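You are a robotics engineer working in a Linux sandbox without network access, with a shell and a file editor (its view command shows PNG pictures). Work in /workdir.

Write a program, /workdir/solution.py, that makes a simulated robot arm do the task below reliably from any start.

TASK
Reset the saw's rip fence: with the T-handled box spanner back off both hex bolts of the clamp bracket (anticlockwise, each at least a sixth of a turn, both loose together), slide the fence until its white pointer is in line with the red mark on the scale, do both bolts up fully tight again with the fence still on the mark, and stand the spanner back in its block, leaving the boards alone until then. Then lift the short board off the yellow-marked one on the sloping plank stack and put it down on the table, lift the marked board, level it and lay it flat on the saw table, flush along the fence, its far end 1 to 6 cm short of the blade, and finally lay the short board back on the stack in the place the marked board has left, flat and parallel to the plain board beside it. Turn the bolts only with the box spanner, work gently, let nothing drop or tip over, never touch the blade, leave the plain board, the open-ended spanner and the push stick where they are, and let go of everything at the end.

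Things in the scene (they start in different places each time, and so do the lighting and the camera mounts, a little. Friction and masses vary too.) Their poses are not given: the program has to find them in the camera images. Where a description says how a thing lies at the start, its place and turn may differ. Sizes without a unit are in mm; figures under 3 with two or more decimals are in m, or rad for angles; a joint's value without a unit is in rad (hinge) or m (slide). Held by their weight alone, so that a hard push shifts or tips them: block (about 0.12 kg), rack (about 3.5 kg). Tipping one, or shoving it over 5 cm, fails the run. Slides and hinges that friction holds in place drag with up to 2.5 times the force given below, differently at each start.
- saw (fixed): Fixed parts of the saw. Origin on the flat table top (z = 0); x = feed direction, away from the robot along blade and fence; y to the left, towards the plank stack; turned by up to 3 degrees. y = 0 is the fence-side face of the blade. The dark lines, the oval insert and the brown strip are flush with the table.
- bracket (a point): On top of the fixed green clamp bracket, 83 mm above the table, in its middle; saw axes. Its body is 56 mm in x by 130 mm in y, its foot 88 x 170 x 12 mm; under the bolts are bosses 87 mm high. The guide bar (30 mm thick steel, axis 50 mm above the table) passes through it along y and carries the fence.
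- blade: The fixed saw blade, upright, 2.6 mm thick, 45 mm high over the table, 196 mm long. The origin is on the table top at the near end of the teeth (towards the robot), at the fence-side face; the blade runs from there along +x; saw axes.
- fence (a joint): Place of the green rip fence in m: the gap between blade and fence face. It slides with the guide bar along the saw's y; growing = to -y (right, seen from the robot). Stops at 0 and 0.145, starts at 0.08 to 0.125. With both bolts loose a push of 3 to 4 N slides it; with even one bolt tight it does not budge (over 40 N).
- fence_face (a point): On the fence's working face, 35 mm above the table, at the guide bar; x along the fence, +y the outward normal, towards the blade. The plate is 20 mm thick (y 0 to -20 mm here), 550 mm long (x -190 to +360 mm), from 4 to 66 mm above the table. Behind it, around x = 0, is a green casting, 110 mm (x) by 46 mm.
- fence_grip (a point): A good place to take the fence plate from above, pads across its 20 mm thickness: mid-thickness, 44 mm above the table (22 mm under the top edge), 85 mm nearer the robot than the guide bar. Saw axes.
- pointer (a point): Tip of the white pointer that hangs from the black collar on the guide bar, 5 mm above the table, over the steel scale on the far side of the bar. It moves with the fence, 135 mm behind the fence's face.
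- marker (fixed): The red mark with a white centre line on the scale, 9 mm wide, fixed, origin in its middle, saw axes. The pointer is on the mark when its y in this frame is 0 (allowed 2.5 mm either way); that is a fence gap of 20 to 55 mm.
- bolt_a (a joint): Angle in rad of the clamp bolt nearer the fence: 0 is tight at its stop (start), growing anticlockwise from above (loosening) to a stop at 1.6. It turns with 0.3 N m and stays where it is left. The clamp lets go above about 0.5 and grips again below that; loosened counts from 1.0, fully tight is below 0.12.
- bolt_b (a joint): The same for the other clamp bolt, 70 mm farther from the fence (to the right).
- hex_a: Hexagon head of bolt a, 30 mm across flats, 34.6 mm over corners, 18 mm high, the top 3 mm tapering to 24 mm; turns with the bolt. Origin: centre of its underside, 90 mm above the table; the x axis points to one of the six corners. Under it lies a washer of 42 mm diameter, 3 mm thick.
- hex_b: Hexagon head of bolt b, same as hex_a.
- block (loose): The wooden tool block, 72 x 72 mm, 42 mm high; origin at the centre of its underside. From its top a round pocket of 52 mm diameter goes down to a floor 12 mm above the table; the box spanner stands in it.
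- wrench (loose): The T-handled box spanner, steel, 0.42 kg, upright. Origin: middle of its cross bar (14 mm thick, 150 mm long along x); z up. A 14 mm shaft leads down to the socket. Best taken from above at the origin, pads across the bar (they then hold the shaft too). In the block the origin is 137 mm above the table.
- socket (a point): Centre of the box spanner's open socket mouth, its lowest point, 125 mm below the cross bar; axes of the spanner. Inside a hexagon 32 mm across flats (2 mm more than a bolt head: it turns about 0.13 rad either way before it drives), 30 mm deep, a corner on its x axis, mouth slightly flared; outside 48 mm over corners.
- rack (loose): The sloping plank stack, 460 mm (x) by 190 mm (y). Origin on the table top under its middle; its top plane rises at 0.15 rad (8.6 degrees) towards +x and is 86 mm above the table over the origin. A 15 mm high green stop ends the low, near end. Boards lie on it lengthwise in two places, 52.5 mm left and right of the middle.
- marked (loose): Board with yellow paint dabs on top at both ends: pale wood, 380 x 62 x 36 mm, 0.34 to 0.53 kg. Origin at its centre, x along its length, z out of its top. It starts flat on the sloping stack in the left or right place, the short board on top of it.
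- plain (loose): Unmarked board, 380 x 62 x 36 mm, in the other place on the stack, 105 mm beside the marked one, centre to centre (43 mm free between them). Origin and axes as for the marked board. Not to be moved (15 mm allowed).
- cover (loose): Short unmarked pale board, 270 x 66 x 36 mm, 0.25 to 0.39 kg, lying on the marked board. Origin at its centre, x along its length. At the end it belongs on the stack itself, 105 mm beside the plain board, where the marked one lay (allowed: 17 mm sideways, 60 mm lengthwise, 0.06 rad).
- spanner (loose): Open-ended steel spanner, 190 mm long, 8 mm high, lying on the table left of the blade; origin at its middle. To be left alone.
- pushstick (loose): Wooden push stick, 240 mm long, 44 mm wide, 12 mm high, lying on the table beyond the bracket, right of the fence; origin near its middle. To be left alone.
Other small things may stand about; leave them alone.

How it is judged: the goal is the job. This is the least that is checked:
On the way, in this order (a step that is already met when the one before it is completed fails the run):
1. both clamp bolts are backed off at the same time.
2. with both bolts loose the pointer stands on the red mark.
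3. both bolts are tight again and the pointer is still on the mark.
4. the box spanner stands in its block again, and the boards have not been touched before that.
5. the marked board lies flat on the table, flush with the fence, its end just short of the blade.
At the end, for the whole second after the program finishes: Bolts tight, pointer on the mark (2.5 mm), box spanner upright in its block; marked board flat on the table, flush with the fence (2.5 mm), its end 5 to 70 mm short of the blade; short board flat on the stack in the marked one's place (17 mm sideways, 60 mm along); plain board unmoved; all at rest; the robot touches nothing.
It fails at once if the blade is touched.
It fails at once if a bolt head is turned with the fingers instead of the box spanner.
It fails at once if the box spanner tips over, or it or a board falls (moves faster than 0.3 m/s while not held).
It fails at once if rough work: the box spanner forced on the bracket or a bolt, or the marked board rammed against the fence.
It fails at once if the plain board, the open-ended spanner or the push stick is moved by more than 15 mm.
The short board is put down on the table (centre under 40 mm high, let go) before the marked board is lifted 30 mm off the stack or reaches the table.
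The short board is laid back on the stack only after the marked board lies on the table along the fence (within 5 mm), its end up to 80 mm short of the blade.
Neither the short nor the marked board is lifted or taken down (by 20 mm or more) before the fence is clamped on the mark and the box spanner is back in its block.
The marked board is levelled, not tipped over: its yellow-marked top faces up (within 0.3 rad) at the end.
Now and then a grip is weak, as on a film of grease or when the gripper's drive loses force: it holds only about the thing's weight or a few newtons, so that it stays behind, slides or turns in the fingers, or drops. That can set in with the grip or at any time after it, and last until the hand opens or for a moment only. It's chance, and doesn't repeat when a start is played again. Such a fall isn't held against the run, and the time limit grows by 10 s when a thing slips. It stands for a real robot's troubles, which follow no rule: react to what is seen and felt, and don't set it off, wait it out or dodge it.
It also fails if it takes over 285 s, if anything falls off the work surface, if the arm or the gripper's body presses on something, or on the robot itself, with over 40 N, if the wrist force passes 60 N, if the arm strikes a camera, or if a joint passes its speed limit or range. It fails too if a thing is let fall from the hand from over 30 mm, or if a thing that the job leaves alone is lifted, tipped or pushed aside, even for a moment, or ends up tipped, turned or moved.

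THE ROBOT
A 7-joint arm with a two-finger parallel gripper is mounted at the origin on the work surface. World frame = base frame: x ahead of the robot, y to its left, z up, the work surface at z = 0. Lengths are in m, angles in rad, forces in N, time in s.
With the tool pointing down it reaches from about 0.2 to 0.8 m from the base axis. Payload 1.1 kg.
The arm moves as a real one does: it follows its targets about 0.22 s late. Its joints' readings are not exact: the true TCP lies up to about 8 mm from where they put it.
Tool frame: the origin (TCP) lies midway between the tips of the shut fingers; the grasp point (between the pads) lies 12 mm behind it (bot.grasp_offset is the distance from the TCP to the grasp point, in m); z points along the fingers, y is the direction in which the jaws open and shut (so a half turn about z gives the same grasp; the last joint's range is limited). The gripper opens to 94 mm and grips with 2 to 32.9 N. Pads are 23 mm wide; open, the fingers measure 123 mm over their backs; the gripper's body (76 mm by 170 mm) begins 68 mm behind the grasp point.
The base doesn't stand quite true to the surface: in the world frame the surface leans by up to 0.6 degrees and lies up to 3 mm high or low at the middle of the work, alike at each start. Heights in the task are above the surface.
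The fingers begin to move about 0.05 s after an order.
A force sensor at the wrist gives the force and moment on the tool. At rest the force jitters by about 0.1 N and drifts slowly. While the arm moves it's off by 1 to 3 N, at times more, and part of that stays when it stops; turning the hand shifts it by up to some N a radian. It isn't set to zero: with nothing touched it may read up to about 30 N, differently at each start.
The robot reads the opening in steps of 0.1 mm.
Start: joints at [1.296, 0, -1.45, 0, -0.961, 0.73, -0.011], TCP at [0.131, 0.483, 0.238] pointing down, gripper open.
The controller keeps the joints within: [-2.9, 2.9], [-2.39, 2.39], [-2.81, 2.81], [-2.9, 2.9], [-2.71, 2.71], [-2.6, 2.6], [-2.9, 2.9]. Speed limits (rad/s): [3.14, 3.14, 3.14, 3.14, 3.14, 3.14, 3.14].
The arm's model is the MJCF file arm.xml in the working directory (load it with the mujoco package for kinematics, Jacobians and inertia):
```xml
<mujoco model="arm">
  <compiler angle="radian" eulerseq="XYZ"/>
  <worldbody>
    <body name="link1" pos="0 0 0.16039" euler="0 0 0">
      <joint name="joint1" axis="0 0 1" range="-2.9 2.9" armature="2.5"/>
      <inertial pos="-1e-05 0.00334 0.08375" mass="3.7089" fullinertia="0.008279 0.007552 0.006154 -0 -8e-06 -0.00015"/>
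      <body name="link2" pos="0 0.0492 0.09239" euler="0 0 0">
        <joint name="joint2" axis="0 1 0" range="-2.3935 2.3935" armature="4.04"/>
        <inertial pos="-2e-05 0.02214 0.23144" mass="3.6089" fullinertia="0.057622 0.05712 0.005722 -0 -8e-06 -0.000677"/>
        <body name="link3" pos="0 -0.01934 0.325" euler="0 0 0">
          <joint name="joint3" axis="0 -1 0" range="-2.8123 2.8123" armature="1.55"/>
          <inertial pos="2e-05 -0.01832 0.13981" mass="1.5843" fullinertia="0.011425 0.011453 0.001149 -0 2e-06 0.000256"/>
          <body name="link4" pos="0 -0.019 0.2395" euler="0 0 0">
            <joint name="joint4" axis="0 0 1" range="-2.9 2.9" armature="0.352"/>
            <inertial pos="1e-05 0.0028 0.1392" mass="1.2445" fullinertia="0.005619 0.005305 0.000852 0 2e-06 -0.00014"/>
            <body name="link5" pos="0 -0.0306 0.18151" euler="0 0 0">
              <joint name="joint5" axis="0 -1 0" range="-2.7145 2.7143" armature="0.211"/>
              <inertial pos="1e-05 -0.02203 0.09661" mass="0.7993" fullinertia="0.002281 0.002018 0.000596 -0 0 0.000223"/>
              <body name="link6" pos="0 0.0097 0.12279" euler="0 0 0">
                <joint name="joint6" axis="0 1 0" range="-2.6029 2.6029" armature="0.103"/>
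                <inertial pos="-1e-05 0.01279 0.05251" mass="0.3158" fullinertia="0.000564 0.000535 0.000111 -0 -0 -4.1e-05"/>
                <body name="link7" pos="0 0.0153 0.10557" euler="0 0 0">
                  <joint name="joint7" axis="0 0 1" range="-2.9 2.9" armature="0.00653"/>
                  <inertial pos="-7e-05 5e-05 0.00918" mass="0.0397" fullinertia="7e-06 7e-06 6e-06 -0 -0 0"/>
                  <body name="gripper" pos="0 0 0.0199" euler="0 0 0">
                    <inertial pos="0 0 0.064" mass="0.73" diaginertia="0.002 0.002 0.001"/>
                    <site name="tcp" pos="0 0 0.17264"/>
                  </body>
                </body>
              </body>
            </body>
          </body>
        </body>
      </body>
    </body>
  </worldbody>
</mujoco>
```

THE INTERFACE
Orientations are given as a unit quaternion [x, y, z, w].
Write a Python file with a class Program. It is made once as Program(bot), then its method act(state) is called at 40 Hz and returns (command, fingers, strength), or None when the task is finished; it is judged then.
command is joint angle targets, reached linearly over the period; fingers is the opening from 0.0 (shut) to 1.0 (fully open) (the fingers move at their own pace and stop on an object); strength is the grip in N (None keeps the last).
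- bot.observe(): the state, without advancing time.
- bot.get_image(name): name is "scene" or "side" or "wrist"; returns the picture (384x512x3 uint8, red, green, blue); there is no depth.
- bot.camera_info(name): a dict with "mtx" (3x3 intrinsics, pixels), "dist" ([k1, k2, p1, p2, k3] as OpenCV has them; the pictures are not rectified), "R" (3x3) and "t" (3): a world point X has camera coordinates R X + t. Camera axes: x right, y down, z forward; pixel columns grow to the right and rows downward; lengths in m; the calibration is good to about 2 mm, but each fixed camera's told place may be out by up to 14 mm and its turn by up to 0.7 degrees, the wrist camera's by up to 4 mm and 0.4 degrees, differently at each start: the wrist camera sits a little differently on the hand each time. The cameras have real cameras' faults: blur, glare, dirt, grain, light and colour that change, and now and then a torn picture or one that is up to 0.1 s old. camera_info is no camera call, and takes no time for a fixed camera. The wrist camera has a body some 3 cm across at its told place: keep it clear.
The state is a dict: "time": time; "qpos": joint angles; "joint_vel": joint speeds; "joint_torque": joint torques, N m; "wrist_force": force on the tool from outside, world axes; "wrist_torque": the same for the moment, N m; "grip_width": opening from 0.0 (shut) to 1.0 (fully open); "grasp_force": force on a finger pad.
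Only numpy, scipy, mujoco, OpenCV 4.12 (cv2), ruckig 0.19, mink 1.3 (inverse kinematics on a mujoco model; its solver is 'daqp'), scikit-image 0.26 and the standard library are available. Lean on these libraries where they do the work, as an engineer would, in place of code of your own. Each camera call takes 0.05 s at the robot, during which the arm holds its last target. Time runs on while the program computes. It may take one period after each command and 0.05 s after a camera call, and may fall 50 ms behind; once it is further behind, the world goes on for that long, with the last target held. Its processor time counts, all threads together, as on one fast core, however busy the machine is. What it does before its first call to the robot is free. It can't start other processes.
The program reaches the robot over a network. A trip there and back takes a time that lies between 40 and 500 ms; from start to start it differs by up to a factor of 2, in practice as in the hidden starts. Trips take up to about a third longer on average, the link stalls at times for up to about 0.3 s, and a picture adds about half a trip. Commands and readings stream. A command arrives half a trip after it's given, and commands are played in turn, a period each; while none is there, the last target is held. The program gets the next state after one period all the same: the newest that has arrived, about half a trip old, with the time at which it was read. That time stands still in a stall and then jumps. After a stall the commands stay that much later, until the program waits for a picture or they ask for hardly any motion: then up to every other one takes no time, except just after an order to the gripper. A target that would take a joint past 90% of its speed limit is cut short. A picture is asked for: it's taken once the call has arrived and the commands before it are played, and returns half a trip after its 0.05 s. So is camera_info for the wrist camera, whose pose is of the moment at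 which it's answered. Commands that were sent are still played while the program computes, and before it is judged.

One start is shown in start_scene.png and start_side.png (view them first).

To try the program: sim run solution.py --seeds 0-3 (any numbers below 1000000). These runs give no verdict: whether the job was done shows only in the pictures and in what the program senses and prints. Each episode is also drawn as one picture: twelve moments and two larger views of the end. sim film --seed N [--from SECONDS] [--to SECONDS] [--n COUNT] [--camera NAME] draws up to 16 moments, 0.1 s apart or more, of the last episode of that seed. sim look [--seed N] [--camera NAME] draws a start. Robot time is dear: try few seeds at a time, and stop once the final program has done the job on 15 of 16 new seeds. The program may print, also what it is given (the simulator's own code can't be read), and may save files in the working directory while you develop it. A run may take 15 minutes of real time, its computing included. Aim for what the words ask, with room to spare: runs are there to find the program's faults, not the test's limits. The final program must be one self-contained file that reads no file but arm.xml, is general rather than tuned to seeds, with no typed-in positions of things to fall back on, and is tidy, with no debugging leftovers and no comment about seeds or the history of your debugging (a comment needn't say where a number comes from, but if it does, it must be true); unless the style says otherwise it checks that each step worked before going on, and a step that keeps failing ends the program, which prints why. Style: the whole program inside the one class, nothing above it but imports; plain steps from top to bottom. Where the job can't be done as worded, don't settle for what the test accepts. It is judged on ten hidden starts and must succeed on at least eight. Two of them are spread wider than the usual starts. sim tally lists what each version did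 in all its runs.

View /workdir/start_scene.png

View /workdir/start_side.png

```bash
cd /workdir; ls -la; cat arm.xml | head -5; sim --help; sim run --help; sim look --help; sim film --help; nproc; python -V
```

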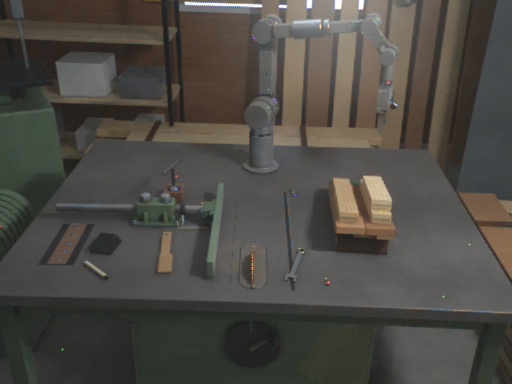

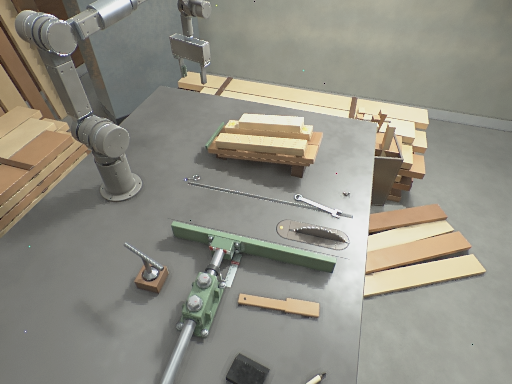

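```text
total 480
drwxr-xr-x  3 agent agent   4096 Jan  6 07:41 .
drwxr-xr-x 23 root  root    4096 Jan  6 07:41 ..
-rw-r--r--  1 agent agent   2389 Jan  1  1970 arm.xml
drwxr-xr-x  2 agent agent   4096 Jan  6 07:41 pics
-rw-r--r--  1 agent agent 221156 Jan  1  1970 start_scene.png
-rw-r--r--  1 agent agent 252111 Jan  1  1970 start_side.png
<mujoco model="arm">
  <compiler angle="radian" eulerseq="XYZ"/>
  <worldbody>
    <body name="link1" pos="0 0 0.16039" euler="0 0 0">
      <joint name="joint1" axis="0 0 1" range="-2.9 2.9" armature="2.5"/>
usage: sim [-h] {run,look,film,tally} ...

positional arguments:
  {run,look,film,tally}

options:
  -h, --help            show this help message and exit
usage: sim run [-h] [--seeds SEEDS] [--film] program

positional arguments:
  program

options:
  -h, --help     show this help message and exit
  --seeds SEEDS
  --film
usage: sim look [-h] [--seed SEED] [--camera CAMERA]

options:
  -h, --help       show this help message and exit
  --seed SEED
  --camera CAMERA
usage: sim film [-h] [--seed SEED] [--from START] [--to STOP] [--n N]
                [--camera CAMERA]

options:
  -h, --help       show this help message and exit
  --seed SEED
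  --from START
  --to STOP
  --n N
  --camera CAMERA
4
Python 3.13.15
```

```bash
cd /workdir; ls pics; sim look --seed 1; sim look --seed 2 --camera wrist; sim tally; ls pics; pip list 2>/dev/null
```

```text
picture: /workdir/pics/look_1.png
picture: /workdir/pics/look_2.png
no runs yet
look_1.png
look_2.png
```

View /workdir/pics/look_1.png

View /workdir/pics/look_2.png

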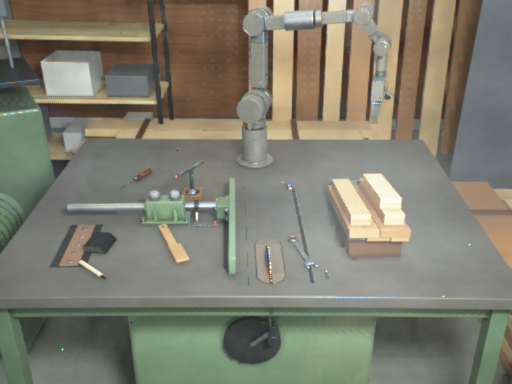

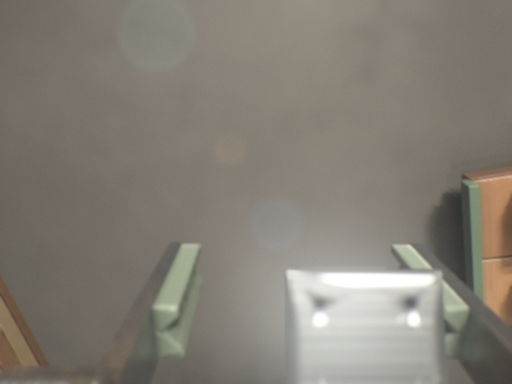

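```bash
cd /workdir; mkdir -p dev; cat > dev/p0.py <<'E'
import numpy as np, mujoco, cv2, pickle
class Program:
    def __init__(s,bot):
        s.bot=bot
        np.set_printoptions(precision=4,suppress=True)
        print([a for a in dir(bot) if not a.startswith('_')], bot.grasp_offset)
        st=bot.observe(); print(st)
        m=mujoco.MjModel.from_xml_path('arm.xml'); d=mujoco.MjData(m); d.qpos[:]=st['qpos']; mujoco.mj_forward(m,d)
        p=d.site_xpos[0]; R=d.site_xmat[0].reshape(3,3); print(p,R)
        for n in ['scene','side','wrist']:
            c=bot.camera_info(n); print(n,c, 'pos',-np.array(c['R']).T@c['t'],bot.observe()['time'])
        Rc=np.array(c['R']); print(R.T@Rc.T, R.T@(-Rc.T@c['t']-p))
    def act(s,st): return None
E
sim run dev/p0.py --seeds 0-1
```

```text
seed 0: ran (1.35 s)
  peaks (forces smoothed over 0.04 s; joint_speed as a share of its limit): {'wrist_N': 0.03, 'joint_speed': 0.0}
  printed:
    ['Unreachable', 'camera_info', 'get_image', 'grasp_offset', 'observe'] 0.0115
    {'time': 0.0, 'qpos': array([ 1.2955,  0.001 , -1.4515,  0.0001, -0.9613,  0.7296, -0.0105]), 'joint_vel': array([-0.0022, -0.0009, -0.0028,  0.0001,  0.0026,  0.004 ,  0.0002]), 'joint_torque': array([  0.055 , -15.5839,  15.8099,  -0.4263,   1.373 ,  -0.0118,
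             0.0227]), 'wrist_force': array([ 2.5568,  4.8253, -8.0766]), 'wrist_torque': array([ 0.2007, -0.0216,  0.0485]), 'grasp_force': 0.0, 'grip_width': 1.0003937007874018}
    [0.1307 0.4822 0.2377] [[-0.2617 -0.9651 -0.0006]
     [-0.9651  0.2617 -0.0017]
     [ 0.0018  0.0001 -1.    ]]
    scene {'mtx': array([[565.84,   0.  , 263.1 ],
           [  0.  , 565.84, 198.62],
           [  0.  ,   0.  ,   1.  ]]), 'dist': array([0.0956, 0.    , 0.    , 0.    , 0.    ]), 'R': array([[-0.0094,  0.9999,  0.0102],
           [ 0.4798,  0.0135, -0.8773],
           [-0.8773, -0.0033, -0.4799]]), 't': array([-0.0332, -0.1554,  2.5005])} pos [2.2681 0.0436 1.0639] 0.0
    side {'mtx': array([[330.5333,   0.    , 255.5   ],
           [  0.    , 330.5333, 191.5   ],
           [  0.    ,   0.    ,   1.    ]]), 'dist': array([-0.,  0.,  0.,  0.,  0.]), 'R': array([[ 0.9613,  0.2754,  0.0066],
           [ 0.1976, -0.6727, -0.713 ],
           [-0.1919,  0.6868, -0.7011]]), 't': array([-0.5351, -0.0213,  1.3056])} pos [ 0.7691 -0.7636  0.9037] 0.0
    wrist {'mtx': array([[345.92,   0.  , 256.3 ],
           [  0.  , 345.76, 191.82],
           [  0.  ,   0.  ,   1.  ]]), 'dist': array([-0.028 ,  0.0185,  0.    ,  0.    ,  0.    ]), 'R': array([[ 0.9655, -0.2605, -0.    ],
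           [-0.2481, -0.9195,  0.3049],
           [-0.0795, -0.2944, -0.9524]]), 't': array([0.018 , 0.4368, 0.5497])} pos [0.1346 0.5681 0.3903] 0.025
    [[-0.0013  0.9529  0.3032]
     [-1.     -0.0012 -0.0004]
     [-0.0001 -0.3032  0.9529]] [-0.0837  0.0187 -0.1528]
seed 1: ran (1.36 s)
  peaks (forces smoothed over 0.04 s; joint_speed as a share of its limit): {'wrist_N': 0.03, 'joint_speed': 0.0}
  printed:
    ['Unreachable', 'camera_info', 'get_image', 'grasp_offset', 'observe'] 0.0115
    {'time': 0.0, 'qpos': array([ 1.2955,  0.001 , -1.4515,  0.0001, -0.9613,  0.7296, -0.0105]), 'joint_vel': array([-0.0018, -0.0001,  0.0013,  0.002 ,  0.0029,  0.0023,  0.0008]), 'joint_torque': array([  0.0583, -15.5592,  15.8218,  -0.3969,   1.395 ,  -0.0023,
             0.0223]), 'wrist_force': array([ 0.694 , -4.6634, -2.0844]), 'wrist_torque': array([ 0.0094, -0.0306,  0.0529]), 'grasp_force': 0.0, 'grip_width': 1.0003937007874018}
    [0.1307 0.4821 0.2377] [[-0.2617 -0.9651 -0.0006]
     [-0.9651  0.2617 -0.0018]
     [ 0.0018  0.0001 -1.    ]]
    scene {'mtx': array([[565.84,   0.  , 263.1 ],
           [  0.  , 565.84, 198.62],
           [  0.  ,   0.  ,   1.  ]]), 'dist': array([0.0956, 0.    , 0.    , 0.    , 0.    ]), 'R': array([[ 0.0009,  0.9999,  0.0105],
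           [ 0.4737,  0.0089, -0.8807],
           [-0.8807,  0.0058, -0.4736]]), 't': array([-0.0373, -0.1811,  2.4852])} pos [2.2745 0.0244 1.018 ] 0.0
    side {'mtx': array([[330.5333,   0.    , 255.5   ],
           [  0.    , 330.5333, 191.5   ],
           [  0.    ,   0.    ,   1.    ]]), 'dist': array([-0.,  0.,  0.,  0.,  0.]), 'R': array([[ 0.9687,  0.2477, -0.0191],
           [ 0.1636, -0.6939, -0.7012],
           [-0.1869,  0.6761, -0.7127]]), 't': array([-0.5414, -0.0018,  1.3059])} pos [ 0.7689 -0.7501  0.9191] 0.0
    wrist {'mtx': array([[345.92,   0.  , 256.3 ],
           [  0.  , 345.76, 191.82],
           [  0.  ,   0.  ,   1.  ]]), 'dist': array([-0.028 ,  0.0185,  0.    ,  0.    ,  0.    ]), 'R': array([[ 0.9655, -0.2605, -0.    ],
           [-0.2481, -0.9195,  0.3049],
           [-0.0795, -0.2944, -0.9524]]), 't': array([0.018 , 0.4368, 0.5497])} pos [0.1346 0.5681 0.3903] 0.0333
    [[-0.0012  0.9529  0.3032]
     [-1.     -0.0012 -0.0004]
     [-0.0001 -0.3032  0.9529]] [-0.0837  0.0187 -0.1528]
2 run
```

```bash
cd /workdir; mkdir -p log; cat > dev/p1.py <<'E'
import numpy as np, mujoco, cv2, pickle, mink
from scipy.spatial.transform import Rotation as Rot, Slerp
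class Program:
    def __init__(s,bot):
        s.bot=bot
        np.set_printoptions(precision=4,suppress=True)
        s.m=mujoco.MjModel.from_xml_path('arm.xml'); s.d=mujoco.MjData(s.m)
        s.cfg=mink.Configuration(s.m)
        s.task=mink.FrameTask('tcp','site',1.0,0.5,lm_damping=1e-4)
        s.post=mink.PostureTask(s.m,np.array([0,0,0,0,1,1,0])*0.003)
        s.st=bot.observe(); s.q=s.st['qpos'].copy(); s.cfg.update(s.q); s.post.set_target(s.q)
        s.p,s.R=s.fk(s.q); s.f=1.0
        s.tag='%04d'%(int(abs(bot.camera_info('scene')['t'][1])*1e6)%10000); print('tag',s.tag)
        s.shots=[]; s.tr=[]
        s.g=s.run()
    def fk(s,q):
        s.d.qpos[:]=q; mujoco.mj_kinematics(s.m,s.d); return s.d.site_xpos[0].copy(), s.d.site_xmat[0].reshape(3,3).copy()
    def down(s,yaw): return Rot.from_euler('z',yaw).as_matrix()@np.diag([-1.,1,-1])
    def goto(s,p,R):
        s.task.set_target(mink.SE3.from_rotation_and_translation(mink.SO3.from_matrix(R),p))
        for i in range(2):
            s.cfg.integrate_inplace(mink.solve_ik(s.cfg,[s.task,s.post],0.025,'daqp',damping=1e-6),0.025)
        s.q=s.cfg.q.copy(); s.p,s.R=p,R
    def move(s,p,R,v=0.3):
        p=np.array(p);p0,R0=s.p,s.R; w=Rot.from_matrix(R@R0.T).as_rotvec()
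        T=max(np.linalg.norm(p-p0)/v,np.linalg.norm(w)/1.0,0.6); n=int(T*40)
        for i in range(1,n+1):
            u=i/n; u=u**3*(10-15*u+6*u*u)
            s.goto(p0+u*(p-p0),Rot.from_rotvec(w*u).as_matrix()@R0); yield
    def wait(s,t):
        for i in range(int(t*40)): yield
    def shot(s,n):
        t0=s.st['time'];im=s.bot.get_image(n); c=s.bot.camera_info(n); st=s.bot.observe()
        s.shots.append(dict(name=n,im=im,c=c,q=st['qpos'],qc=s.q.copy(),t=st['time'])); print(n,round(t0,2),round(st['time'],2),s.fk(st['qpos'])[0]-s.p, s.q)
    def run(s):
        s.shot('scene'); s.shot('side'); s.shot('wrist')
        for p,yaw in [((0.5,0.35,0.36),0),((0.68,0.35,0.32),0),((0.68,0.0,0.30),0),((0.5,-0.2,0.34),0),((0.38,-0.3,0.3),0),((0.54,-0.3,0.2),0),((0.54,-0.3,0.2),1.2),((0.54,-0.3,0.2),2.0),((0.56,-0.2,0.2),0)]:
            yield from s.move(p,s.down(yaw)); yield from s.wait(1.0); s.shot('wrist')
        s.f=0; yield from s.wait(1.5); s.shot('wrist')
        pickle.dump((s.shots,s.tr),open('log/p1_%s.pkl'%s.tag,'wb'))
    def act(s,st):
        s.st=st; s.tr.append((st,s.q.copy()))
        try: next(s.g)
        except StopIteration: return None
        return s.q,s.f,None
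E
sim run dev/p1.py --seeds 0-1
cat > dev/sheet.py <<'E'
import sys,pickle,cv2,numpy as np
def sheet(ims,path,cols=3,sc=1):
    ims=[cv2.resize(i,None,fx=sc,fy=sc,interpolation=cv2.INTER_CUBIC) for i in ims]
    while len(ims)%cols: ims.append(ims[0]*0)
    cv2.imwrite(path,np.vstack([np.hstack(ims[i:i+cols]) for i in range(0,len(ims),cols)])[...,::-1])
if __name__=='__main__':
    sh=pickle.load(open(sys.argv[1],'rb'))[0]
    idx=eval(sys.argv[2]) if len(sys.argv)>2 else range(len(sh))
    sheet([sh[i]['im'] for i in idx],'pics/s.png',int(sys.argv[3]) if len(sys.argv)>3 else 3,float(sys.argv[4]) if len(sys.argv)>4 else 1)
E
```

```text
seed 0: ran (23.09 s)
  peaks (forces smoothed over 0.04 s; joint_speed as a share of its limit): {'wrist_N': 1.59, 'joint_speed': 0.62}
  printed:
    tag 5394
    scene 0.0 0.1 [-0. -0. -0.] [ 1.2955  0.001  -1.4515  0.0001 -0.9613  0.7296 -0.0105]
    side 0.0 0.21 [-0. -0. -0.] [ 1.2955  0.001  -1.4515  0.0001 -0.9613  0.7296 -0.0105]
    wrist 0.0 0.4 [-0. -0. -0.] [ 1.2955  0.001  -1.4515  0.0001 -0.9613  0.7296 -0.0105]
    wrist 2.74 2.91 [-0.  0. -0.] [ 0.6021  0.4219 -0.6997 -0.     -1.0961  0.9239  0.6021]
    wrist 4.51 4.68 [-0.0078 -0.0039 -0.0008] [ 0.4685  0.9514 -0.1266  0.     -0.6841  1.3794  0.4685]
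    wrist 6.83 7.0 [0.0001 0.     0.    ] [-0.0077  0.6451 -0.5303 -0.     -1.0682  0.898  -0.0077]
    wrist 8.9 9.07 [-0.0001  0.0001 -0.0001] [-0.3903  0.1547 -1.066  -0.     -1.0621  0.8589 -0.3903]
    wrist 10.67 10.84 [0. 0. 0.] [-0.6792 -0.036  -1.3527 -0.     -1.022   0.8029 -0.6792]
    wrist 12.47 12.62 [0. 0. 0.] [-0.5156  0.3722 -1.1136  0.     -0.9459  0.7098 -0.5156]
    wrist 14.83 15.0 [0. 0. 0.] [-0.5156  0.3722 -1.1136  0.     -0.9459  0.7098 -1.7156]
    wrist 16.77 16.95 [0. 0. 0.] [-0.5156  0.3722 -1.1136  0.     -0.9459  0.7098 -2.5156]
    wrist 19.94 20.11 [0. 0. 0.] [-0.3519  0.298  -1.2049  0.     -0.9382  0.7004 -0.3519]
    wrist 21.61 21.77 [0. 0. 0.] [-0.3519  0.298  -1.2049  0.     -0.9382  0.7004 -0.3519]
seed 1: ran (23.58 s)
  peaks (forces smoothed over 0.04 s; joint_speed as a share of its limit): {'wrist_N': 1.59, 'joint_speed': 0.62}
  printed:
    tag 1079
    scene 0.0 0.12 [-0.  0.  0.] [ 1.2955  0.001  -1.4515  0.0001 -0.9613  0.7296 -0.0105]
    side 0.0 0.25 [-0.  0.  0.] [ 1.2955  0.001  -1.4515  0.0001 -0.9613  0.7296 -0.0105]
    wrist 0.0 0.46 [-0.  0. -0.] [ 1.2955  0.001  -1.4515  0.0001 -0.9613  0.7296 -0.0105]
    wrist 2.81 3.02 [-0.  0.  0.] [ 0.6021  0.4219 -0.6997 -0.     -1.0961  0.9239  0.6021]
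    wrist 4.62 4.83 [-0.0076 -0.0038 -0.0006] [ 0.4685  0.9558 -0.119   0.     -0.6856  1.381   0.4685]
    wrist 6.98 7.19 [0. 0. 0.] [-0.0077  0.6451 -0.5303 -0.     -1.0681  0.898  -0.0077]
    wrist 9.09 9.31 [-0.0001  0.0001 -0.0001] [-0.3903  0.1546 -1.066  -0.     -1.0621  0.8589 -0.3903]
    wrist 10.9 11.12 [ 0.  0. -0.] [-0.6792 -0.036  -1.3527 -0.     -1.022   0.8029 -0.6792]
    wrist 12.73 12.95 [0. 0. 0.] [-0.5156  0.3722 -1.1136  0.     -0.9459  0.7098 -0.5156]
    wrist 15.14 15.36 [0. 0. 0.] [-0.5156  0.3722 -1.1136  0.     -0.9459  0.7098 -1.7156]
    wrist 17.12 17.33 [0. 0. 0.] [-0.5156  0.3722 -1.1136  0.     -0.9459  0.7098 -2.5156]
    wrist 20.34 20.54 [0.0001 0.     0.    ] [-0.3519  0.298  -1.2049  0.     -0.9382  0.7004 -0.3519]
    wrist 22.05 22.26 [0. 0. 0.] [-0.3519  0.298  -1.2049  0.     -0.9382  0.7004 -0.3519]
seed 0 drawn, picture: /workdir/pics/film_4_0.png
seed 1 drawn, picture: /workdir/pics/film_4_1.png
2 run
```

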